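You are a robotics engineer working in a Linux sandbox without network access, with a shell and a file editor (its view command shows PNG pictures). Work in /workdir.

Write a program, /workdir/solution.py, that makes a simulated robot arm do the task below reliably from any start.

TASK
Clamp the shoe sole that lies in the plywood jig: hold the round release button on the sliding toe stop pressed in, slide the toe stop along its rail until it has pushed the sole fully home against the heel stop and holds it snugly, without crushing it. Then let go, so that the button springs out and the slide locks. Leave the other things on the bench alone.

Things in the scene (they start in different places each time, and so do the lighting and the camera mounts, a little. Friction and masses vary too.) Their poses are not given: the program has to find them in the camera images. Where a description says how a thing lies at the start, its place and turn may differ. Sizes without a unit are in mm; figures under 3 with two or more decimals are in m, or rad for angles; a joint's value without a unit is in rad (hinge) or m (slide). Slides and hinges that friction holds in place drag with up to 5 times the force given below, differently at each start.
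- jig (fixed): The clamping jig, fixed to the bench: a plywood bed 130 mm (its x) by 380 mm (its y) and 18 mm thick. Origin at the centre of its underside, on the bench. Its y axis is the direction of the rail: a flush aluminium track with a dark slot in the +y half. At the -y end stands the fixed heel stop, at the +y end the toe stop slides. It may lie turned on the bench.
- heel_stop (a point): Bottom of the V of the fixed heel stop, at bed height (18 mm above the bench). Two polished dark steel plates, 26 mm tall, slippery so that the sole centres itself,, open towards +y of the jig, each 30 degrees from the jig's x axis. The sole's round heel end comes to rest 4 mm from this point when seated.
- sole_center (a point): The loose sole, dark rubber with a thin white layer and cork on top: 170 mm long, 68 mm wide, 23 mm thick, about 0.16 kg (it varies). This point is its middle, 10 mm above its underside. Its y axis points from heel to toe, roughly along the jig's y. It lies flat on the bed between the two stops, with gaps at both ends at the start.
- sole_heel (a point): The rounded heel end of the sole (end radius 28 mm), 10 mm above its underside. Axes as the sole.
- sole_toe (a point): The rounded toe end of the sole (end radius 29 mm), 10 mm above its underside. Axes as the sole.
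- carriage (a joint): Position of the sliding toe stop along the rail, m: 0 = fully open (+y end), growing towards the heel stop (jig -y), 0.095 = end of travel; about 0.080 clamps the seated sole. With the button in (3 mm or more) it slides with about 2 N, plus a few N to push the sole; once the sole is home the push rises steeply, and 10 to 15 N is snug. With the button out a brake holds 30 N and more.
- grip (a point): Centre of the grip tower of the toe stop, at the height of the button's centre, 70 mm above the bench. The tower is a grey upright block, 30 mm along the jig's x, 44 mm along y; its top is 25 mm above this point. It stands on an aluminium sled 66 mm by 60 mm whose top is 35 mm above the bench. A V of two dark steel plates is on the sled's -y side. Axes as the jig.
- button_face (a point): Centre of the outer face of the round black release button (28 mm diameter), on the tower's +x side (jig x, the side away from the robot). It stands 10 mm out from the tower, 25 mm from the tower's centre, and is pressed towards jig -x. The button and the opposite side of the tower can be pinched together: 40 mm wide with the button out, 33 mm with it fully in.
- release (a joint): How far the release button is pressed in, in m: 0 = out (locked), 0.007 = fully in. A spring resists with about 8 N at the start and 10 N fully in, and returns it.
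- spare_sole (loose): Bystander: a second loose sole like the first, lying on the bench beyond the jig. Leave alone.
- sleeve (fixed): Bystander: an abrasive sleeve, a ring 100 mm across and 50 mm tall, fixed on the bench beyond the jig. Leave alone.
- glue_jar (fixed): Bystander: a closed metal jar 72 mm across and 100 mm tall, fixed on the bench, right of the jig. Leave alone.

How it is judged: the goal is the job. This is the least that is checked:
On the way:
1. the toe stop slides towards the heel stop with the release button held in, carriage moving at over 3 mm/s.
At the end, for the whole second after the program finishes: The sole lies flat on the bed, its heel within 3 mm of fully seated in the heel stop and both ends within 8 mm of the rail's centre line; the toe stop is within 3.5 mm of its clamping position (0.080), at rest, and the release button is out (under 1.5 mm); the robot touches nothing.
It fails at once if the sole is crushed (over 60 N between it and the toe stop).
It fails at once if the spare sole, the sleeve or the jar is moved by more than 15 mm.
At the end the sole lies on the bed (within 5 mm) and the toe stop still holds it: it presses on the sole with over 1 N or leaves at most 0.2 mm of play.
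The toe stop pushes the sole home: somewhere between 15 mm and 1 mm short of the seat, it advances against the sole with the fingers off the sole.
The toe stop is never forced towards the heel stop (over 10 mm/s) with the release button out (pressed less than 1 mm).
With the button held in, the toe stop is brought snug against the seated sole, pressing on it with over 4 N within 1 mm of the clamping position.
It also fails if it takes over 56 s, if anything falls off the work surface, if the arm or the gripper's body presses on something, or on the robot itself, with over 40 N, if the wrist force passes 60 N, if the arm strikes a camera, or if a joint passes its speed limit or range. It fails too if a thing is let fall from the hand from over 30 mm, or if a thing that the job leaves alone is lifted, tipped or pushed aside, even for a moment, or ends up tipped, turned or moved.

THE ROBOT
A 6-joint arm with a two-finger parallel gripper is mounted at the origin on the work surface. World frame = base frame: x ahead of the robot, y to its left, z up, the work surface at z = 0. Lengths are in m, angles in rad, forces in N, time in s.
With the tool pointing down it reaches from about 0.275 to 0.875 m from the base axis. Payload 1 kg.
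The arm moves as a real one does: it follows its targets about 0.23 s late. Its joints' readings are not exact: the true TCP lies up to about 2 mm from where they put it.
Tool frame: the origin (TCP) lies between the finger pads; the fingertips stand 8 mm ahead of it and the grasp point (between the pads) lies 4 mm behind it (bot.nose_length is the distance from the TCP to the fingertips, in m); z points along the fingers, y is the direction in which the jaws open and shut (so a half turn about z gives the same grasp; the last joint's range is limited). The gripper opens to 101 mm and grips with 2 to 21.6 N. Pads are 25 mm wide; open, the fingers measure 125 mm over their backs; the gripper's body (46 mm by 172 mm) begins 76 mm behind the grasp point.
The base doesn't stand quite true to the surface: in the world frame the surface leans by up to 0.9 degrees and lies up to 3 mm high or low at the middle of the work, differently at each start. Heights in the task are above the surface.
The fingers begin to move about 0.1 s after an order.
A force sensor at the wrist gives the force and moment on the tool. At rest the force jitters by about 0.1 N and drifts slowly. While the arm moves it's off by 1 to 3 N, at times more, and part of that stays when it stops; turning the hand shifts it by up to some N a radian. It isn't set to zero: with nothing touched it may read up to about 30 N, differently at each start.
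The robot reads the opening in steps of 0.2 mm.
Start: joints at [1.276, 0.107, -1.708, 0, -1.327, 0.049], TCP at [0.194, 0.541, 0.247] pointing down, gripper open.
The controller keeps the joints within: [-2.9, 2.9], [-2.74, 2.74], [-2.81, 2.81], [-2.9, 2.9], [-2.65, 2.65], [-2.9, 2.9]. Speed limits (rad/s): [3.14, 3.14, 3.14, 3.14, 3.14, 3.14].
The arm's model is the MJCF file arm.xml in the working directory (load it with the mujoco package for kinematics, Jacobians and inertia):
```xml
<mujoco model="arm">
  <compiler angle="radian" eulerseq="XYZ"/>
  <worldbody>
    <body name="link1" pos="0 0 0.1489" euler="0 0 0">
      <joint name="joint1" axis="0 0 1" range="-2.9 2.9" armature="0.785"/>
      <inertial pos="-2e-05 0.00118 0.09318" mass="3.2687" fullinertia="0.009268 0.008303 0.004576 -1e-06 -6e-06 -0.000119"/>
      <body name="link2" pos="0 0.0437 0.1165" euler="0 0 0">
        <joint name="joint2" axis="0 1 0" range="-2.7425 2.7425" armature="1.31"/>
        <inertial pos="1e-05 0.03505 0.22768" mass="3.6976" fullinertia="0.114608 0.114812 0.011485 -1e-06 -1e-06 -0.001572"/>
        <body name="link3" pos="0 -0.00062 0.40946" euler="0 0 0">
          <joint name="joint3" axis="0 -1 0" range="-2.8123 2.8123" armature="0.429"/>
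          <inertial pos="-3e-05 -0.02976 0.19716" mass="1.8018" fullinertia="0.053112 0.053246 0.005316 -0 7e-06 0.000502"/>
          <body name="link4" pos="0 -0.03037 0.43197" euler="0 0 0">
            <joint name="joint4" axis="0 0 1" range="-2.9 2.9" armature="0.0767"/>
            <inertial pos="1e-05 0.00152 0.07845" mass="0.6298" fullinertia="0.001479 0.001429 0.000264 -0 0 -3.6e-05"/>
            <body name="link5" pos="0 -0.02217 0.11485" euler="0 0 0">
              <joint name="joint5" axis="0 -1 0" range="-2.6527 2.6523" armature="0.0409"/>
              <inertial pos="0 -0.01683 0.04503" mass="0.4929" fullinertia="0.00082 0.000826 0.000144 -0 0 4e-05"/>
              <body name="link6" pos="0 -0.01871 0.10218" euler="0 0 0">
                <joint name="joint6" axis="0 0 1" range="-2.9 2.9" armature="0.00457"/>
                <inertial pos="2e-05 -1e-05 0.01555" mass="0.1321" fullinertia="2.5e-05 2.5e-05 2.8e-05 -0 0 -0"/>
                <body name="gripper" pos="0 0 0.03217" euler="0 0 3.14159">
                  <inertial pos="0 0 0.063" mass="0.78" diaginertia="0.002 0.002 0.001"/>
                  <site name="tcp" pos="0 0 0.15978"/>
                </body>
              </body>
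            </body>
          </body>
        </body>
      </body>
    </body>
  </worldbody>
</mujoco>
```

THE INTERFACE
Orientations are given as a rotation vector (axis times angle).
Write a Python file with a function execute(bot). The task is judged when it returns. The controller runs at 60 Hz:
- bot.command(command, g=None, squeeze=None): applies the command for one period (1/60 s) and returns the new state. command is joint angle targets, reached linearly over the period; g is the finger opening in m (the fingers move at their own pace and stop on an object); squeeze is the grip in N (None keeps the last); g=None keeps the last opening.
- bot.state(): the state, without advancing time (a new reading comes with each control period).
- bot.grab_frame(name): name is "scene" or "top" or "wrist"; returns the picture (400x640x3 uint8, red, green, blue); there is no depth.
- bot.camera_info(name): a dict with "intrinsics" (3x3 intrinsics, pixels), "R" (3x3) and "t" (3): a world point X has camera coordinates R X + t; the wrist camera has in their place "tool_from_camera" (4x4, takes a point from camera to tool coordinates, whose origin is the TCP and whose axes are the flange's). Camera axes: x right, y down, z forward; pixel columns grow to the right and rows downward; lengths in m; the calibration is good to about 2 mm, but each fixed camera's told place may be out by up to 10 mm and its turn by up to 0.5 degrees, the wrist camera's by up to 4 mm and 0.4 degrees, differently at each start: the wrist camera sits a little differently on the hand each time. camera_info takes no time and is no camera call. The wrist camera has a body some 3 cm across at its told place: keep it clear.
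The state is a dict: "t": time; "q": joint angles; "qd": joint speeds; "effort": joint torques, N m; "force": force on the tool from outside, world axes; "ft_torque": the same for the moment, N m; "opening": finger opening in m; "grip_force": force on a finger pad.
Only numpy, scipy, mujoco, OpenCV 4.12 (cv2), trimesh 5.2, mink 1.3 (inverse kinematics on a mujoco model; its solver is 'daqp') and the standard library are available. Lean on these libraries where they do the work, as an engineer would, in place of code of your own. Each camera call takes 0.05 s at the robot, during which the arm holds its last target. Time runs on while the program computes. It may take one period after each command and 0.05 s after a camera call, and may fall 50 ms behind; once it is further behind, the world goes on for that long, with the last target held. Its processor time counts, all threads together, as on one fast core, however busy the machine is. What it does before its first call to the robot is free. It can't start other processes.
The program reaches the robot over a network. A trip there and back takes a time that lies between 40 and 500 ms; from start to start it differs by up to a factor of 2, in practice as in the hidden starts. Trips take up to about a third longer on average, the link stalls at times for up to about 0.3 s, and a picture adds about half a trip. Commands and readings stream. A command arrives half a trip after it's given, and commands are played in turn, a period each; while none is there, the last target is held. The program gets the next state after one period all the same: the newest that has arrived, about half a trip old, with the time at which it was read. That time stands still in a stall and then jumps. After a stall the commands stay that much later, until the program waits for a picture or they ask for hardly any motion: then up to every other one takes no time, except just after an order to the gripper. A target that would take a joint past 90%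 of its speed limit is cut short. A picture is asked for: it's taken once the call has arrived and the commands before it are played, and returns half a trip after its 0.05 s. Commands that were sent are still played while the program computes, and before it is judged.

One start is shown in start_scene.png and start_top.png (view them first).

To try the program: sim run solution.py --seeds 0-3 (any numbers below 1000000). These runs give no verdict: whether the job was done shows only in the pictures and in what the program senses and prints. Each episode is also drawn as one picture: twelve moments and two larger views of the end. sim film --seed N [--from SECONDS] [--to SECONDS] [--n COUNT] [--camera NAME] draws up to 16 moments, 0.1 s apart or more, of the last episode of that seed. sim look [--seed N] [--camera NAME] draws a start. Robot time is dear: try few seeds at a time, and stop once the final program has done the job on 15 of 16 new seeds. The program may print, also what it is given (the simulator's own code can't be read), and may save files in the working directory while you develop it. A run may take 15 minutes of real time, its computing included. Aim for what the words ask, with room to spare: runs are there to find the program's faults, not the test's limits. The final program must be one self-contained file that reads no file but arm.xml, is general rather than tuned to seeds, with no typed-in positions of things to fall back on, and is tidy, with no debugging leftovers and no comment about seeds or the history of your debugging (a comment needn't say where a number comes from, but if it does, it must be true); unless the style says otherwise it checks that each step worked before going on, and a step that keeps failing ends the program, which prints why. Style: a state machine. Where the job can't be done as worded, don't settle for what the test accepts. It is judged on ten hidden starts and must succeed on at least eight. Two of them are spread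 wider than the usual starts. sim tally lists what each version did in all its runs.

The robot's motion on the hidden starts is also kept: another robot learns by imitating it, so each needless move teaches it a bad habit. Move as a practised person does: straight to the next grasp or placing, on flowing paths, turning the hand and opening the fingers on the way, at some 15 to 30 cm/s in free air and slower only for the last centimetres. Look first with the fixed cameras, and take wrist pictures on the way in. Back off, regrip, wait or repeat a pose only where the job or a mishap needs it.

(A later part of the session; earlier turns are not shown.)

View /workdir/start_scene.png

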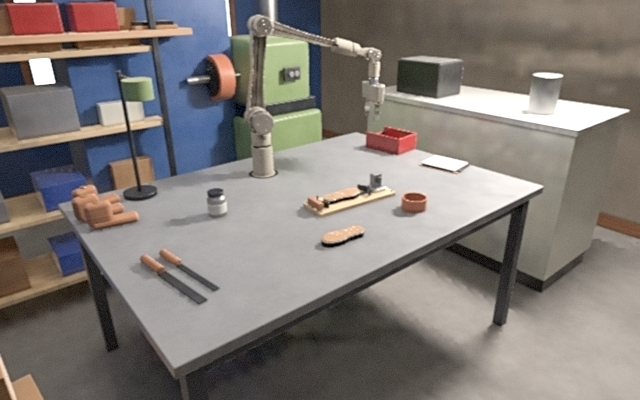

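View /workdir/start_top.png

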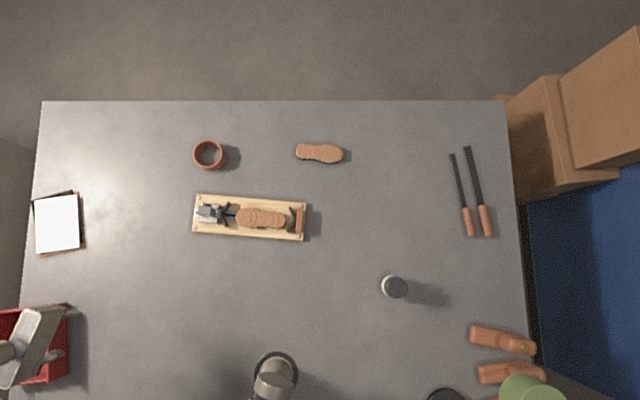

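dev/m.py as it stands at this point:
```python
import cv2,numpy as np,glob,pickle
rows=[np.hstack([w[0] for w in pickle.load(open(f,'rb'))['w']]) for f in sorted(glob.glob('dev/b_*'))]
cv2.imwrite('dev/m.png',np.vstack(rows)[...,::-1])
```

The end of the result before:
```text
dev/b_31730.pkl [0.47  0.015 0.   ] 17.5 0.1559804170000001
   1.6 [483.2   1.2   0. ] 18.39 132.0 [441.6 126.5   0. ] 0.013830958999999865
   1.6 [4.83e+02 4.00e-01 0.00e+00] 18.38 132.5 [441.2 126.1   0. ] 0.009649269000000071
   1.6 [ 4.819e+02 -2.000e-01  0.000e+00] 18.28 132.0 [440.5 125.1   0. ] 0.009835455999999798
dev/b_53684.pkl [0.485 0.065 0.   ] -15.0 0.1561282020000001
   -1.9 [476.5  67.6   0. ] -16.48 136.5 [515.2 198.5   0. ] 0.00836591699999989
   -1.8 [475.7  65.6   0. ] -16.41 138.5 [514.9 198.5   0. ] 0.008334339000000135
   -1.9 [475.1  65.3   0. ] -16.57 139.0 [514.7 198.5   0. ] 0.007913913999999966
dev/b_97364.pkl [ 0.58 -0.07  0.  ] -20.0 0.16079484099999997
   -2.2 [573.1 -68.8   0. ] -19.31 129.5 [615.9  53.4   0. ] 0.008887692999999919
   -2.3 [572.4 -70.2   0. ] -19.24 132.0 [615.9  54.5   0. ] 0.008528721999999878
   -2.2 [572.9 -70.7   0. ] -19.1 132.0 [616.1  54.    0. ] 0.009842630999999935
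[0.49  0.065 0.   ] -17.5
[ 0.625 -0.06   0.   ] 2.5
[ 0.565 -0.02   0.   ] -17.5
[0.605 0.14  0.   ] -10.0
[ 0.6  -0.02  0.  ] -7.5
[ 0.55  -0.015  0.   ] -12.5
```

```bash
cd /workdir; cat dev/head.py > dev/p2.py; cat >> dev/p2.py <<'E'
import pickle
def execute(bot):
    k=Kinematics();c=bot.camera_info('top');im=bot.grab_frame('top');D={'top':(im,c),'w':[]};L=D['L']=[]
    j=find_jig(View(im,c['intrinsics'],Frame(-c['R'].T@c['t'],c['R'].T)))
    S={'q':bot.state()['q'],'ph':0};S['f']=k.tool(S['q'])
    def cmd(f,g=None):
        S['q']=k.joints(f,S['q']);S['f']=f;s=bot.command(S['q'],g,21.6);L.append((S['ph'],f.origin,k.tool(s['q']).origin,s));return s
    def pose(j,p):return j.compose(Frame(np.array(p),np.array([[0,1,0],[1,0,0],[0,0,-1.]])))
    def mv(f,T,g=None):
        a=S['f'];sl=Slerp([0,1],Rotation.from_matrix([a.axes,f.axes]));S['ph']+=1
        for s in np.linspace(0,1,int(T*60)):
            s=min(1,s**3*(10-15*s+6*s*s));cmd(Frame(a.origin+(f.origin-a.origin)*s,sl(s).as_matrix()),g)
    wi=D['wi']=bot.camera_info('wrist')
    def look(e=None):
        t0=bot.state()['t'];im=bot.grab_frame('wrist');s=bot.state();D['w'].append((im,s))
        T=wi['tool_from_camera'];m=Frame(T[:3,3],T[:3,:3]);v=View(im,wi['intrinsics'],m)
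        if e is None:e=camera_side_error(v,s['opening'],.008)
        v.camera=k.tool(s['q']).compose(Frame(m.origin+[0,e,0],m.axes))
        J=fit_bed(v,j);y=find_sled(v,J);print(t0,s['t'],e,y,J.to_parent([0,y,0]),k.tool(s['q']).origin-S['f'].origin);return J,y,e
    mv(pose(j,[0,.16,.16]),2.5);look();mv(S['f'],.3);J,y,e=look();D['J']=tuple(J)
    mv(pose(J,[.0015,y,.066]),1,.06);mv(S['f'],.7);f0=D['f0']=np.mean([l[3]['force'] for l in L[-6:]],0)
    mv(S['f'],1.5,.02);S['ph']+=1
    while y>.04:
        y-=DT*(.025 if y>.075 else .003);s=cmd(pose(J,[.0015,y,.066]));f=(s['force']-f0)@J.axes
        if f[1]>22 or np.linalg.norm(f)>35:break
    mv(S['f'],1.5);mv(S['f'],1.2,.1);mv(pose(J,[0,y+.02,.16]),1);mv(S['f'],.3)
    try:look(e)
    finally:pickle.dump(D,open('dev/c_%d.pkl'%(int(im.sum())%100000),'wb'))
E
sim run dev/p2.py --seeds 3-4
cat > dev/l.py <<'E'
import glob,pickle,numpy as np
np.set_printoptions(suppress=True,precision=2)
for f in glob.glob('dev/c_*'):
    D=pickle.load(open(f,'rb'));o,A=D['J'];print(f)
    for ph,c,p,s in D['L'][::9]:
        if 4<=ph<=9:print(ph,'%.2f'%s['t'],(c-o)@A*1000,(p-o)@A*1000,((s['force']-D['f0'])@A).round(1),'%.1f %.1f'%(s['opening']*1000,s['grip_force']))
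E
python dev/l.py
```

```text
seed 3: ran (24.77 s)
  peaks (forces smoothed over 0.04 s; joint_speed as a share of its limit): {'wrist_N': 23.38, 'joint_speed': 0.35}
  printed:
    2.6917 3.0083 -0.0011999999999999836 0.12850000000000014 [0.59724435 0.10014323 0.        ] [-0.0022333   0.00185618  0.0001453 ]
    3.3083 3.5917 -0.0011999999999999836 0.12900000000000014 [0.59282834 0.10338829 0.        ] [-7.56541969e-05  1.53044592e-04  2.94960848e-05]
    23.1083 23.4 -0.0011999999999999836 0.06850000000000007 [0.59625074 0.04141449 0.        ] [-0.00032163 -0.00019596 -0.00097522]
seed 4: ran (23.96 s, 0.05 s of it while the program computed)
  peaks (forces smoothed over 0.04 s; joint_speed as a share of its limit): {'wrist_N': 24.28, 'joint_speed': 0.26}
  printed:
    2.7917 3.25 -0.0012999999999999835 0.12600000000000014 [0.60846119 0.12002667 0.        ] [-0.00215953  0.00196435  0.00027071]
    3.5667 3.9333 -0.0012999999999999835 0.12750000000000014 [0.60390708 0.12358942 0.        ] [-3.77325584e-05  5.76610905e-05  1.61717189e-05]
    22.1417 22.55 -0.0012999999999999835 0.06950000000000008 [0.58647388 0.06729848 0.        ] [-0.00033255 -0.00014675 -0.00085205]
seed 3 drawn, picture: /workdir/pics/film_7_3.png
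seed 4 drawn, picture: /workdir/pics/film_7_4.png
2 run
dev/c_27248.pkl
4 4.72 [  1.5 129.   66. ] [  0.82 132.07  79.64] [-0.   0.5 -0.4] 60.0 0.0
4 4.86 [  1.5 129.   66. ] [  1.35 130.06  70.85] [-0.   0.4 -0.2] 60.0 0.0
4 5.01 [  1.5 129.   66. ] [  1.97 129.45  68.06] [-0.2 -0.1  0.1] 60.0 0.0
4 5.17 [  1.5 129.   66. ] [  1.97 129.25  67.05] [ 0.   0.  -0.1] 60.0 0.0
5 5.30 [  1.5 129.   66. ] [  1.79 129.14  66.55] [-0.2  0.1 -0.1] 60.0 0.0
5 5.45 [  1.5 129.   66. ] [  1.65 129.06  66.25] [0.1 0.2 0.4] 60.0 0.0
5 5.61 [  1.5 129.   66. ] [  1.57 129.    66.1 ] [0.  0.1 0.3] 56.1 0.0
5 5.74 [  1.5 129.   66. ] [  3.38 129.03  66.12] [ 1.7  0.4 -3.1] 38.9 12.4
5 5.92 [  1.5 129.   66. ] [  0.48 129.05  65.99] [-2.7 -0.5  1.2] 33.1 21.8
5 6.07 [  1.5 129.   66. ] [  0.5  129.04  65.99] [-3.4  0.7  2.2] 33.1 21.8
5 6.22 [  1.5 129.   66. ] [  0.49 129.04  65.99] [-3.2 -0.2  2.3] 33.1 21.8
5 6.35 [  1.5 129.   66. ] [  0.49 129.04  65.99] [-2.9  0.5  1.9] 33.1 21.8
5 6.50 [  1.5 129.   66. ] [  0.49 129.04  65.99] [-2.9  0.4  2.2] 33.1 21.8
5 6.66 [  1.5 129.   66. ] [  0.49 129.04  65.99] [-3.   0.5  2.2] 33.1 21.8
6 6.79 [  1.5  128.58  66.  ] [  0.49 129.04  65.99] [-2.9  0.5  2.4] 33.1 21.8
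6 6.97 [  1.5  124.83  66.  ] [  0.49 129.04  65.99] [-2.8  0.3  2.4] 33.1 21.8
6 7.10 [  1.5  121.08  66.  ] [  0.49 129.04  65.99] [-3.1  0.6  2.4] 33.1 21.8
6 7.27 [  1.5  117.33  66.  ] [  0.5  129.    65.99] [-3.7  3.5  2.8] 33.1 21.8
6 7.40 [  1.5  113.58  66.  ] [  0.51 128.96  65.99] [-4.3  6.9  2.6] 33.1 21.8
6 7.56 [  1.5  109.83  66.  ] [  0.5  126.54  65.99] [-4.   7.3  2.5] 33.1 21.8
6 7.72 [  1.5  106.08  66.  ] [  0.49 123.51  65.98] [-4.5  7.4  2.6] 33.1 21.8
6 7.85 [  1.5  102.33  66.  ] [  0.47 120.33  65.96] [-4.4  7.2  2.8] 33.1 21.8
6 8.02 [ 1.5  98.58 66.  ] [  0.45 116.25  65.94] [-4.6  7.6  3.1] 33.1 21.8
6 8.16 [ 1.5  94.83 66.  ] [  0.44 112.72  65.93] [-4.5  7.6  2.4] 33.1 21.8
6 8.32 [ 1.5  91.08 66.  ] [  0.42 108.74  65.92] [-4.5  7.3  2.9] 33.1 21.8
6 8.45 [ 1.5  87.33 66.  ] [  0.4  105.39  65.91] [-4.5  7.6  2.7] 33.1 21.8
6 8.61 [ 1.5  83.58 66.  ] [  0.38 101.42  65.89] [-4.2  7.6  2.5] 33.1 21.8
6 8.72 [ 1.5  79.83 66.  ] [ 0.37 98.49 65.88] [-4.1  7.8  2.7] 33.1 21.8
6 8.90 [ 1.5  76.08 66.  ] [ 0.35 94.09 65.87] [-4.4  7.5  2.5] 33.1 21.8
6 9.07 [ 1.5  74.53 66.  ] [ 0.33 89.91 65.85] [-4.2  8.2  2.8] 33.1 21.8
6 9.21 [ 1.5  74.08 66.  ] [ 0.31 86.36 65.84] [-4.7  7.6  3.2] 33.1 21.8
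6 9.36 [ 1.5  73.63 66.  ] [ 0.3  83.09 65.82] [-4.7  7.8  3.1] 33.1 21.8
6 9.51 [ 1.5  73.18 66.  ] [ 0.29 81.43 65.81] [-4.3  7.8  3.1] 33.1 21.8
6 9.66 [ 1.5  72.73 66.  ] [ 0.29 80.67 65.82] [-4.5  7.9  3. ] 33.1 21.8
6 9.80 [ 1.5  72.28 66.  ] [ 0.28 80.14 65.81] [-4.5  7.8  3. ] 33.1 21.8
6 9.94 [ 1.5  71.83 66.  ] [ 0.28 79.7  65.81] [-4.4  7.8  3.3] 33.1 21.8
6 10.12 [ 1.5  71.38 66.  ] [ 0.28 79.25 65.81] [-4.6  8.   2.8] 33.1 21.8
6 10.27 [ 1.5  70.93 66.  ] [ 0.28 78.76 65.81] [-4.6  7.8  3. ] 33.1 21.8
6 10.41 [ 1.5  70.48 66.  ] [ 0.28 78.35 65.81] [-4.5  7.9  2.8] 33.1 21.8
6 10.57 [ 1.5  70.03 66.  ] [ 0.27 77.84 65.8 ] [-4.7  8.2  2.9] 33.1 21.8
6 10.72 [ 1.5  69.58 66.  ] [ 0.27 77.38 65.8 ] [-4.5  7.7  2.6] 33.1 21.8
6 10.87 [ 1.5  69.13 66.  ] [ 0.27 76.94 65.8 ] [-4.6  7.9  2.6] 33.1 21.8
6 11.01 [ 1.5  68.68 66.  ] [ 0.27 76.53 65.8 ] [-4.3  8.2  2.9] 33.1 21.8
6 11.08 [ 1.5  68.23 66.  ] [ 0.27 76.3  65.8 ] [-4.3  8.2  2.7] 33.1 21.8
6 11.31 [ 1.5  67.78 66.  ] [ 0.27 75.63 65.8 ] [-4.4  8.   2.8] 33.1 21.8
6 11.46 [ 1.5  67.33 66.  ] [ 0.26 75.24 65.8 ] [-4.7  7.8  2.7] 33.1 21.8
6 11.60 [ 1.5  66.88 66.  ] [ 0.26 74.76 65.79] [-4.7  7.7  2.7] 33.1 21.8
6 11.76 [ 1.5  66.43 66.  ] [ 0.26 74.27 65.79] [-4.7  8.   2.7] 33.1 21.8
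6 11.91 [ 1.5  65.98 66.  ] [ 0.25 73.82 65.79] [-4.4  7.9  2.7] 33.1 21.8
6 12.05 [ 1.5  65.53 66.  ] [ 0.25 73.39 65.79] [-4.7  7.9  2.7] 33.1 21.8
6 12.18 [ 1.5  65.08 66.  ] [ 0.25 73.04 65.79] [-4.3  8.2  3.2] 33.1 21.8
6 12.37 [ 1.5  64.63 66.  ] [ 0.25 72.44 65.78] [-4.6  7.8  3. ] 33.1 21.8
6 12.51 [ 1.5  64.18 66.  ] [ 0.25 72.03 65.78] [-4.9  8.2  2.9] 33.1 21.8
6 12.67 [ 1.5  63.73 66.  ] [ 0.24 71.54 65.78] [-4.7  8.1  3. ] 33.1 21.8
6 12.79 [ 1.5  63.28 66.  ] [ 0.24 71.28 65.78] [-4.6  8.2  3.2] 33.1 21.8
6 12.94 [ 1.5  62.83 66.  ] [ 0.24 71.24 65.78] [-4.4  8.7  3. ] 33.1 21.8
6 13.08 [ 1.5  62.38 66.  ] [ 0.24 71.07 65.78] [-4.6  8.8  2.8] 33.1 21.8
6 13.27 [ 1.5  61.93 66.  ] [ 0.24 70.47 65.77] [-4.7  8.7  2.7] 33.1 21.8
6 13.40 [ 1.5  61.48 66.  ] [ 0.24 70.06 65.77] [-4.6  8.6  3.1] 33.1 21.8
6 13.55 [ 1.5  61.03 66.  ] [ 0.24 69.57 65.77] [-4.6  8.8  3. ] 33.1 21.8
6 13.72 [ 1.5  60.58 66.  ] [ 0.23 69.04 65.77] [-4.7  8.6  2.9] 33.1 21.8
6 13.86 [ 1.5  60.13 66.  ] [ 0.23 68.61 65.77] [-4.6  8.4  3. ] 33.1 21.8
6 14.02 [ 1.5  59.68 66.  ] [ 0.23 68.1  65.77] [-4.5  8.7  3.1] 33.1 21.8
6 14.16 [ 1.5  59.23 66.  ] [ 0.23 67.65 65.77] [-4.7  8.8  3.2] 33.1 21.8
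6 14.32 [ 1.5  58.78 66.  ] [ 0.23 67.27 65.76] [-4.7  8.7  3.2] 33.1 21.8
6 14.46 [ 1.5  58.33 66.  ] [ 0.22 67.26 65.76] [-4.6  9.2  3. ] 33.1 21.8
6 14.59 [ 1.5  57.88 66.  ] [ 0.23 67.24 65.76] [-4.6  9.9  3.1] 33.1 21.8
6 14.75 [ 1.5  57.43 66.  ] [ 0.23 67.23 65.77] [-4.7 10.3  3. ] 33.1 21.8
6 14.91 [ 1.5  56.98 66.  ] [ 0.22 67.22 65.76] [-4.7 10.6  3.2] 33.1 21.8
6 14.93 [ 1.5  56.53 66.  ] [ 0.23 67.21 65.77] [-4.7 10.5  3.3] 33.1 21.8
6 15.21 [ 1.5  56.08 66.  ] [ 0.22 67.19 65.77] [-4.7 11.4  3.2] 33.1 21.8
6 15.36 [ 1.5  55.63 66.  ] [ 0.22 67.18 65.77] [-4.8 11.3  3.4] 33.1 21.8
6 15.49 [ 1.5  55.18 66.  ] [ 0.22 67.17 65.77] [-4.8 11.7  3. ] 33.1 21.8
6 15.64 [ 1.5  54.73 66.  ] [ 0.22 67.15 65.77] [-4.3 12.6  3.4] 33.1 21.8
6 15.79 [ 1.5  54.28 66.  ] [ 0.22 67.14 65.77] [-4.4 13.1  3.4] 33.1 21.8
6 15.95 [ 1.5  53.83 66.  ] [ 0.22 67.13 65.77] [-4.4 13.4  3.5] 33.1 21.8
6 16.11 [ 1.5  53.38 66.  ] [ 0.22 67.11 65.77] [-4.5 13.7  3.3] 33.1 21.8
6 16.25 [ 1.5  52.93 66.  ] [ 0.22 67.1  65.77] [-4.3 14.1  3.5] 33.1 21.8
6 16.40 [ 1.5  52.48 66.  ] [ 0.22 67.09 65.77] [-4.6 14.3  3.6] 33.1 21.8
6 16.55 [ 1.5  52.03 66.  ] [ 0.22 67.08 65.77] [-4.3 14.9  3.7] 33.1 21.7
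6 16.72 [ 1.5  51.58 66.  ] [ 0.22 67.06 65.77] [-4.3 15.4  3.6] 33.1 21.7
6 16.85 [ 1.5  51.13 66.  ] [ 0.22 67.05 65.78] [-4.3 15.6  3.5] 33.1 21.7
6 17.01 [ 1.5  50.68 66.  ] [ 0.22 67.04 65.78] [-4.5 16.2  4.1] 33.1 21.7
6 17.16 [ 1.5  50.23 66.  ] [ 0.22 67.03 65.78] [-4.3 16.7  3.8] 33.1 21.7
6 17.31 [ 1.5  49.78 66.  ] [ 0.22 67.01 65.78] [-4.1 17.3  3.9] 33.1 21.7
6 17.44 [ 1.5  49.33 66.  ] [ 0.22 67.01 65.78] [-4.5 17.6  4.1] 33.1 21.7
6 17.61 [ 1.5  48.88 66.  ] [ 0.22 67.   65.78] [-4.3 17.9  4. ] 33.1 21.7
6 17.76 [ 1.5  48.43 66.  ] [ 0.21 66.98 65.78] [-4.  18.5  4. ] 33.1 21.7
6 17.91 [ 1.5  47.98 66.  ] [ 0.22 66.97 65.78] [-4.5 18.8  3.9] 33.1 21.7
6 18.04 [ 1.5  47.53 66.  ] [ 0.22 66.96 65.78] [-4.3 19.1  4. ] 33.1 21.7
6 18.20 [ 1.5  47.08 66.  ] [ 0.21 66.94 65.78] [-4.1 19.6  4.4] 33.1 21.7
6 18.36 [ 1.5  46.63 66.  ] [ 0.22 66.94 65.79] [-4.  20.3  4.2] 33.1 21.7
6 18.49 [ 1.5  46.18 66.  ] [ 0.22 66.93 65.78] [-3.9 20.   4.3] 33.1 21.7
6 18.66 [ 1.5  45.73 66.  ] [ 0.21 66.9  65.79] [-3.9 20.8  4.1] 33.1 21.7
6 18.81 [ 1.5  45.28 66.  ] [ 0.21 66.89 65.78] [-3.9 21.2  4. ] 33.1 21.7
6 18.95 [ 1.5  44.83 66.  ] [ 0.21 66.89 65.78] [-4.1 21.6  4.1] 33.1 21.7
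6 19.11 [ 1.5  44.38 66.  ] [ 0.21 66.88 65.78] [-4.  22.   4.2] 33.1 21.7
7 19.23 [ 1.5  44.38 66.  ] [ 0.21 66.85 65.79] [-4.1 22.3  4.1] 33.1 21.7
7 19.41 [ 1.5  44.38 66.  ] [ 0.21 66.85 65.79] [-4.  22.8  4.4] 33.1 21.7
7 19.56 [ 1.5  44.38 66.  ] [ 0.21 66.84 65.79] [-3.9 22.9  4.5] 33.1 21.7
7 19.71 [ 1.5  44.38 66.  ] [ 0.21 66.84 65.79] [-3.9 22.8  4.3] 33.1 21.7
7 19.86 [ 1.5  44.38 66.  ] [ 0.21 66.84 65.79] [-3.8 22.8  4.2] 33.1 21.7
7 20.00 [ 1.5  44.38 66.  ] [ 0.21 66.84 65.79] [-4.1 23.1  4.7] 33.1 21.7
7 20.16 [ 1.5  44.38 66.  ] [ 0.21 66.84 65.79] [-3.9 22.8  4.4] 33.1 21.7
7 20.30 [ 1.5  44.38 66.  ] [ 0.21 66.84 65.79] [-3.9 23.   4.6] 33.1 21.7
7 20.47 [ 1.5  44.38 66.  ] [ 0.21 66.84 65.79] [-3.9 22.9  4.4] 33.1 21.7
7 20.59 [ 1.5  44.38 66.  ] [ 0.21 66.84 65.79] [-3.7 22.9  4.4] 33.1 21.7
8 20.76 [ 1.5  44.38 66.  ] [ 0.21 66.84 65.79] [-3.9 22.9  4.4] 33.1 21.7
8 20.90 [ 1.5  44.38 66.  ] [ 0.64 64.6  65.68] [-1.8 15.1  3.9] 34.2 9.5
8 21.06 [ 1.5  44.38 66.  ] [ 1.   42.48 65.61] [-1.3 -2.3 -0.1] 53.3 0.0
8 21.21 [ 1.5  44.38 66.  ] [ 1.87 43.29 65.64] [ 1.  -0.6  0.1] 74.5 0.0
8 21.35 [ 1.5  44.38 66.  ] [ 1.36 43.66 65.06] [ 0.1  0.6 -0.3] 94.7 0.0
8 21.51 [ 1.5  44.38 66.  ] [ 1.61 43.43 65.41] [0.3 0.6 0.3] 99.8 0.0
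8 21.66 [ 1.5  44.38 66.  ] [ 1.49 43.24 65.47] [-0.3  0.   0.4] 100.0 0.0
8 21.82 [ 1.5  44.38 66.  ] [ 1.13 43.11 65.2 ] [-0.2  0.3  0.5] 100.0 0.0
9 21.96 [ 1.47 44.79 67.89] [ 1.49 43.   65.51] [-0.3 -0.1  0.1] 100.0 0.0
9 22.11 [ 1.28 47.34 79.89] [ 1.39 43.05 65.36] [ 0.4 -0.4  0.1] 100.0 0.0
9 22.26 [  0.92  52.18 102.64] [ 0.39 43.18 65.72] [-0.2  0.3  0.1] 100.0 0.0
9 22.41 [  0.49  57.8  129.05] [-0.33 45.21 73.1 ] [-0.5  0.3 -0. ] 100.0 0.0
9 22.57 [  0.16  62.22 149.84] [ 0.79 49.79 93.09] [-0.3 -0.   0.5] 100.0 0.0
9 22.70 [  0.01  64.2  159.16] [  1.31  54.63 114.84] [-0.2 -0.   1.1] 100.0 0.0
dev/c_22730.pkl
4 5.06 [  1.5 127.5  66. ] [ -2.87 138.75 104.24] [-0.7  0.8 -1. ] 60.0 0.0
4 5.21 [  1.5 127.5  66. ] [ -0.96 132.28  83.03] [ 0.4 -0.2 -1.2] 60.0 0.0
4 5.36 [  1.5 127.5  66. ] [  0.52 128.92  71.46] [-0.7  0.  -0.5] 60.0 0.0
4 5.51 [  1.5 127.5  66. ] [  1.68 128.29  68.28] [ 0.  -0.1  0. ] 60.0 0.0
5 5.66 [  1.5 127.5  66. ] [  1.84 128.06  67.22] [-0.3  0.2 -0.3] 60.0 0.0
5 5.80 [  1.5 127.5  66. ] [  1.7  127.83  66.62] [-0.  -0.3 -0.1] 60.0 0.0
5 5.94 [  1.5 127.5  66. ] [  1.61 127.68  66.31] [-0.2 -0.   0. ] 60.0 0.0
5 6.11 [  1.5 127.5  66. ] [  2.31 127.59  66.14] [ 1.6 -0.9 -1.6] 45.7 0.7
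5 6.27 [  1.5 127.5  66. ] [  1.51 127.61  66.04] [-1.7  1.1  1.9] 32.9 21.5
5 6.42 [  1.5 127.5  66. ] [  1.47 127.63  66.05] [ 0.7 -0.8 -0.1] 32.9 21.5
5 6.51 [  1.5 127.5  66. ] [  1.47 127.63  66.05] [ 0.2 -0.   0.1] 32.9 21.5
5 6.71 [  1.5 127.5  66. ] [  1.48 127.63  66.05] [-0.3 -0.3  0.7] 32.9 21.5
5 6.84 [  1.5 127.5  66. ] [  1.48 127.63  66.05] [ 0.2 -0.   0.4] 32.9 21.5
5 7.00 [  1.5 127.5  66. ] [  1.48 127.63  66.05] [-0.1 -0.2  0.4] 32.9 21.5
6 7.16 [  1.5  127.08  66.  ] [  1.48 127.62  66.05] [0.  0.  0.7] 32.9 21.5
6 7.32 [  1.5  123.33  66.  ] [  1.48 127.63  66.05] [-0.3 -0.2  0.8] 32.9 21.5
6 7.45 [  1.5  119.58  66.  ] [  1.48 127.63  66.05] [-0.1 -0.2  0.6] 32.9 21.5
6 7.59 [  1.5  115.83  66.  ] [  1.48 127.61  66.05] [-0.3  0.7  0.4] 32.9 21.5
6 7.75 [  1.5  112.08  66.  ] [  1.48 127.5   66.08] [ 0.5  5.2 -1.3] 32.9 21.5
6 7.92 [  1.5  108.33  66.  ] [  1.46 122.93  66.09] [ 0.2  5.4 -1. ] 32.9 21.5
6 8.06 [  1.5  104.58  66.  ] [  1.45 119.16  66.11] [ 0.5  4.9 -1.1] 32.9 21.5
6 8.20 [  1.5  100.83  66.  ] [  1.43 115.64  66.12] [ 0.4  4.8 -1.2] 32.9 21.5
6 8.36 [ 1.5  97.08 66.  ] [  1.42 111.64  66.14] [-0.3  5.4 -1. ] 32.9 21.5
6 8.50 [ 1.5  93.33 66.  ] [  1.4  108.09  66.15] [-0.6  4.8 -1.1] 32.9 21.5
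6 8.62 [ 1.5  89.58 66.  ] [  1.39 105.17  66.17] [ 0.1  4.7 -1.1] 32.9 21.5
6 8.82 [ 1.5  85.83 66.  ] [  1.37 100.53  66.19] [-0.   4.9 -1.1] 32.9 21.5
6 8.96 [ 1.5  82.08 66.  ] [ 1.36 97.01 66.2 ] [ 0.4  5.1 -0.8] 32.9 21.5
6 9.11 [ 1.5  78.33 66.  ] [ 1.35 93.33 66.22] [ 0.1  4.8 -0.5] 32.9 21.5
6 9.21 [ 1.5  74.58 66.  ] [ 1.34 90.91 66.23] [-0.1  5.1 -0.3] 32.9 21.5
6 9.40 [ 1.5  74.13 66.  ] [ 1.32 86.15 66.25] [-0.3  5.  -1. ] 32.9 21.5
6 9.56 [ 1.5  73.68 66.  ] [ 1.31 82.65 66.26] [ 0.1  5.1 -0.8] 32.9 21.5
6 9.70 [ 1.5  73.23 66.  ] [ 1.29 79.3  66.28] [-0.2  5.1 -0.8] 32.9 21.5
6 9.85 [ 1.5  72.78 66.  ] [ 1.29 77.71 66.29] [ 0.   4.8 -1.1] 32.9 21.5
6 10.01 [ 1.5  72.33 66.  ] [ 1.29 76.87 66.29] [ 0.1  5.2 -0.8] 32.9 21.5
6 10.17 [ 1.5  71.88 66.  ] [ 1.28 76.31 66.29] [-0.1  5.2 -1. ] 32.9 21.5
6 10.30 [ 1.5  71.43 66.  ] [ 1.28 75.96 66.29] [-0.3  5.3 -1.1] 32.9 21.5
6 10.45 [ 1.5  70.98 66.  ] [ 1.28 75.45 66.3 ] [-0.4  5.1 -1.1] 32.9 21.5
6 10.62 [ 1.5  70.53 66.  ] [ 1.28 75.02 66.3 ] [-0.3  5.2 -1. ] 32.9 21.5
6 10.75 [ 1.5  70.08 66.  ] [ 1.28 74.6  66.3 ] [-0.3  5.3 -1.3] 32.9 21.5
6 10.92 [ 1.5  69.63 66.  ] [ 1.27 74.05 66.3 ] [-0.2  5.6 -1.1] 32.9 21.5
6 11.06 [ 1.5  69.18 66.  ] [ 1.27 73.61 66.3 ] [-0.2  5.5 -0.9] 32.9 21.5
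6 11.21 [ 1.5  68.73 66.  ] [ 1.27 73.15 66.31] [-0.2  5.3 -1. ] 32.9 21.5
6 11.34 [ 1.5  68.28 66.  ] [ 1.27 72.74 66.31] [-0.5  5.3 -0.9] 32.9 21.5
6 11.50 [ 1.5  67.83 66.  ] [ 1.27 72.27 66.31] [ 0.1  5.4 -1. ] 32.9 21.5
6 11.66 [ 1.5  67.38 66.  ] [ 1.27 71.82 66.31] [-0.1  5.7 -1. ] 32.9 21.5
6 11.81 [ 1.5  66.93 66.  ] [ 1.26 71.37 66.31] [ 0.1  5.5 -0.7] 32.9 21.5
6 11.95 [ 1.5  66.48 66.  ] [ 1.26 70.93 66.31] [-0.2  5.3 -0.9] 32.9 21.5
6 12.12 [ 1.5  66.03 66.  ] [ 1.26 70.45 66.32] [ 0.   5.4 -1. ] 32.9 21.5
6 12.25 [ 1.5  65.58 66.  ] [ 1.26 70.09 66.32] [ 0.1  5.9 -1.4] 32.9 21.5
6 12.39 [ 1.5  65.13 66.  ] [ 1.26 69.99 66.32] [-0.1  5.9 -1.1] 32.9 21.5
6 12.54 [ 1.5  64.68 66.  ] [ 1.26 69.82 66.32] [ 0.1  6.  -1.3] 32.9 21.5
6 12.71 [ 1.5  64.23 66.  ] [ 1.26 69.29 66.33] [-0.2  6.3 -1.2] 32.9 21.5
6 12.86 [ 1.5  63.78 66.  ] [ 1.26 69.29 66.33] [-0.1  6.8 -1.3] 32.9 21.5
6 13.00 [ 1.5  63.33 66.  ] [ 1.25 69.27 66.33] [-0.   7.1 -1.2] 32.9 21.5
6 13.16 [ 1.5  62.88 66.  ] [ 1.26 69.25 66.34] [ 0.2  7.7 -1.7] 32.9 21.5
6 13.31 [ 1.5  62.43 66.  ] [ 1.25 69.24 66.34] [-0.1  8.3 -1.5] 32.9 21.6
6 13.45 [ 1.5  61.98 66.  ] [ 1.25 69.22 66.34] [ 0.3  8.6 -1.6] 32.9 21.6
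6 13.61 [ 1.5  61.53 66.  ] [ 1.25 69.21 66.35] [ 0.2  9.  -2. ] 32.9 21.6
6 13.76 [ 1.5  61.08 66.  ] [ 1.25 69.2  66.35] [ 0.3  9.5 -2.1] 32.9 21.6
6 13.91 [ 1.5  60.63 66.  ] [ 1.25 69.18 66.36] [ 0.3  9.8 -2.3] 32.9 21.6
6 14.07 [ 1.5  60.18 66.  ] [ 1.25 69.17 66.36] [ 0.7 10.3 -2.4] 32.9 21.6
6 14.19 [ 1.5  59.73 66.  ] [ 1.25 69.16 66.36] [ 0.7 10.9 -2.4] 32.9 21.6
6 14.37 [ 1.5  59.28 66.  ] [ 1.25 69.14 66.37] [ 0.7 11.2 -2.4] 32.9 21.6
6 14.50 [ 1.5  58.83 66.  ] [ 1.25 69.14 66.37] [ 0.4 11.6 -2.6] 32.9 21.6
6 14.66 [ 1.5  58.38 66.  ] [ 1.25 69.12 66.38] [ 0.7 12.  -2.8] 32.9 21.6
6 14.80 [ 1.5  57.93 66.  ] [ 1.25 69.11 66.38] [ 0.9 12.4 -2.9] 32.9 21.6
6 14.96 [ 1.5  57.48 66.  ] [ 1.25 69.1  66.38] [ 0.7 12.7 -3.1] 32.9 21.6
6 15.11 [ 1.5  57.03 66.  ] [ 1.25 69.09 66.38] [ 0.8 13.2 -3.5] 32.9 21.6
6 15.27 [ 1.5  56.58 66.  ] [ 1.25 69.07 66.38] [ 0.8 13.8 -3.5] 32.9 21.6
6 15.42 [ 1.5  56.13 66.  ] [ 1.25 69.06 66.39] [ 0.9 14.1 -3.4] 32.9 21.6
6 15.56 [ 1.5  55.68 66.  ] [ 1.25 69.05 66.39] [ 1.1 14.4 -3.8] 32.9 21.6
6 15.71 [ 1.5  55.23 66.  ] [ 1.25 69.04 66.4 ] [ 1.  14.8 -3.8] 32.9 21.6
6 15.84 [ 1.5  54.78 66.  ] [ 1.25 69.03 66.4 ] [ 0.6 15.3 -3.8] 32.9 21.6
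6 15.98 [ 1.5  54.33 66.  ] [ 1.25 69.02 66.4 ] [ 1.1 15.7 -4.1] 32.9 21.6
6 16.17 [ 1.5  53.88 66.  ] [ 1.25 69.01 66.4 ] [ 0.9 16.3 -4.1] 32.9 21.7
6 16.27 [ 1.5  53.43 66.  ] [ 1.25 69.   66.4 ] [ 1.  16.6 -4.6] 32.9 21.7
6 16.41 [ 1.5  52.98 66.  ] [ 1.25 68.99 66.41] [ 1.  17.  -4.5] 32.9 21.7
6 16.61 [ 1.5  52.53 66.  ] [ 1.25 68.97 66.41] [ 1.2 17.4 -4.6] 32.9 21.7
6 16.74 [ 1.5  52.08 66.  ] [ 1.25 68.96 66.42] [ 1.2 18.1 -5. ] 32.9 21.7
6 16.91 [ 1.5  51.63 66.  ] [ 1.25 68.95 66.42] [ 1.2 18.2 -4.9] 32.9 21.7
6 17.04 [ 1.5  51.18 66.  ] [ 1.25 68.94 66.42] [ 1.  18.8 -4.9] 32.9 21.7
6 17.19 [ 1.5  50.73 66.  ] [ 1.25 68.93 66.43] [ 1.3 19.2 -5.2] 32.9 21.7
6 17.36 [ 1.5  50.28 66.  ] [ 1.25 68.91 66.43] [ 1.2 19.8 -5.4] 32.9 21.7
6 17.48 [ 1.5  49.83 66.  ] [ 1.25 68.9  66.43] [ 1.4 20.  -5.5] 32.9 21.7
6 17.66 [ 1.5  49.38 66.  ] [ 1.25 68.89 66.43] [ 1.5 20.8 -5.6] 32.9 21.7
6 17.82 [ 1.5  48.93 66.  ] [ 1.25 68.87 66.44] [ 1.5 21.1 -5.8] 32.9 21.7
6 17.95 [ 1.5  48.48 66.  ] [ 1.25 68.86 66.44] [ 1.5 21.4 -5.8] 32.9 21.7
6 18.07 [ 1.5  48.03 66.  ] [ 1.26 68.85 66.44] [ 1.3 21.8 -5.9] 32.9 21.7
7 18.27 [ 1.5  47.93 66.  ] [ 1.26 68.84 66.45] [ 1.7 22.1 -6.2] 32.9 21.7
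7 18.40 [ 1.5  47.93 66.  ] [ 1.26 68.83 66.45] [ 1.6 22.6 -6.2] 33.1 21.7
7 18.53 [ 1.5  47.93 66.  ] [ 1.26 68.81 66.45] [ 2.  22.8 -6.2] 33.1 21.7
7 18.72 [ 1.5  47.93 66.  ] [ 1.26 68.81 66.45] [ 1.6 23.2 -6.3] 33.1 21.7
7 18.87 [ 1.5  47.93 66.  ] [ 1.26 68.81 66.45] [ 1.7 22.9 -6.2] 33.1 21.7
7 18.98 [ 1.5  47.93 66.  ] [ 1.26 68.81 66.45] [ 1.4 22.9 -6.6] 33.1 21.7
7 19.16 [ 1.5  47.93 66.  ] [ 1.26 68.81 66.45] [ 1.5 23.1 -6.2] 33.1 21.7
7 19.26 [ 1.5  47.93 66.  ] [ 1.26 68.81 66.45] [ 1.7 23.1 -6.5] 33.1 21.7
7 19.46 [ 1.5  47.93 66.  ] [ 1.26 68.81 66.46] [ 1.4 23.3 -6.7] 33.1 21.7
7 19.58 [ 1.5  47.93 66.  ] [ 1.26 68.81 66.45] [ 1.7 22.8 -6.6] 33.1 21.7
8 19.77 [ 1.5  47.93 66.  ] [ 1.26 68.81 66.45] [ 1.4 23.3 -6.3] 33.1 21.7
8 19.89 [ 1.5  47.93 66.  ] [ 1.26 68.81 66.45] [ 1.5 23.1 -6.3] 33.1 21.7
8 20.01 [ 1.5  47.93 66.  ] [ 1.52 67.16 66.61] [ 2.4 15.9 -2.9] 33.6 8.5
8 20.21 [ 1.5  47.93 66.  ] [ 0.02 46.57 64.53] [ 0.8  0.3 -0.8] 57.9 0.0
8 20.33 [ 1.5  47.93 66.  ] [ 1.66 45.95 65.96] [ 0.5 -0.3  0.7] 75.6 0.0
8 20.50 [ 1.5  47.93 66.  ] [ 0.3  45.63 64.7 ] [-0.  -0.7  0. ] 97.3 0.0
8 20.67 [ 1.5  47.93 66.  ] [ 0.04 45.61 64.84] [-0.6 -0.4 -0. ] 100.0 0.0
8 20.81 [ 1.5  47.93 66.  ] [ 0.85 46.   65.65] [-0.3 -0.5  0.3] 100.0 0.0
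9 20.96 [ 1.49 48.11 66.84] [ 0.06 45.73 64.77] [-0.7 -0.2 -0.2] 100.0 0.0
9 21.11 [ 1.34 50.09 76.16] [ 0.52 45.91 65.17] [-0.3 -0.3 -0.1] 100.0 0.0
9 21.27 [ 1.01 54.52 96.95] [ 0.8  46.01 65.44] [-0.3  0.   0.3] 100.0 0.0
9 21.37 [  0.58  60.14 123.36] [-0.31 45.57 65.62] [-0.4 -0.1 -0.4] 100.0 0.0
9 21.56 [  0.22  64.98 146.11] [ 0.86 49.42 78.07] [-0.9 -0.1  0.2] 100.0 0.0
9 21.70 [  0.03  67.53 158.11] [ 0.4  53.25 93.61] [-0.5 -1.  -0.8] 100.0 0.0
```

View /workdir/pics/film_7_3.png

```bash
cd /workdir; cat > dev/m.py <<'E'
import cv2,numpy as np,glob,pickle
rows=[np.hstack([cv2.resize(w[0][60:380,160:480],None,fx=2,fy=2) for w in pickle.load(open(f,'rb'))['w']]) for f in sorted(glob.glob('dev/c_*'))]
cv2.imwrite('dev/m.png',np.vstack(rows)[...,::-1])
E
python dev/m.py
```

View /workdir/dev/m.png

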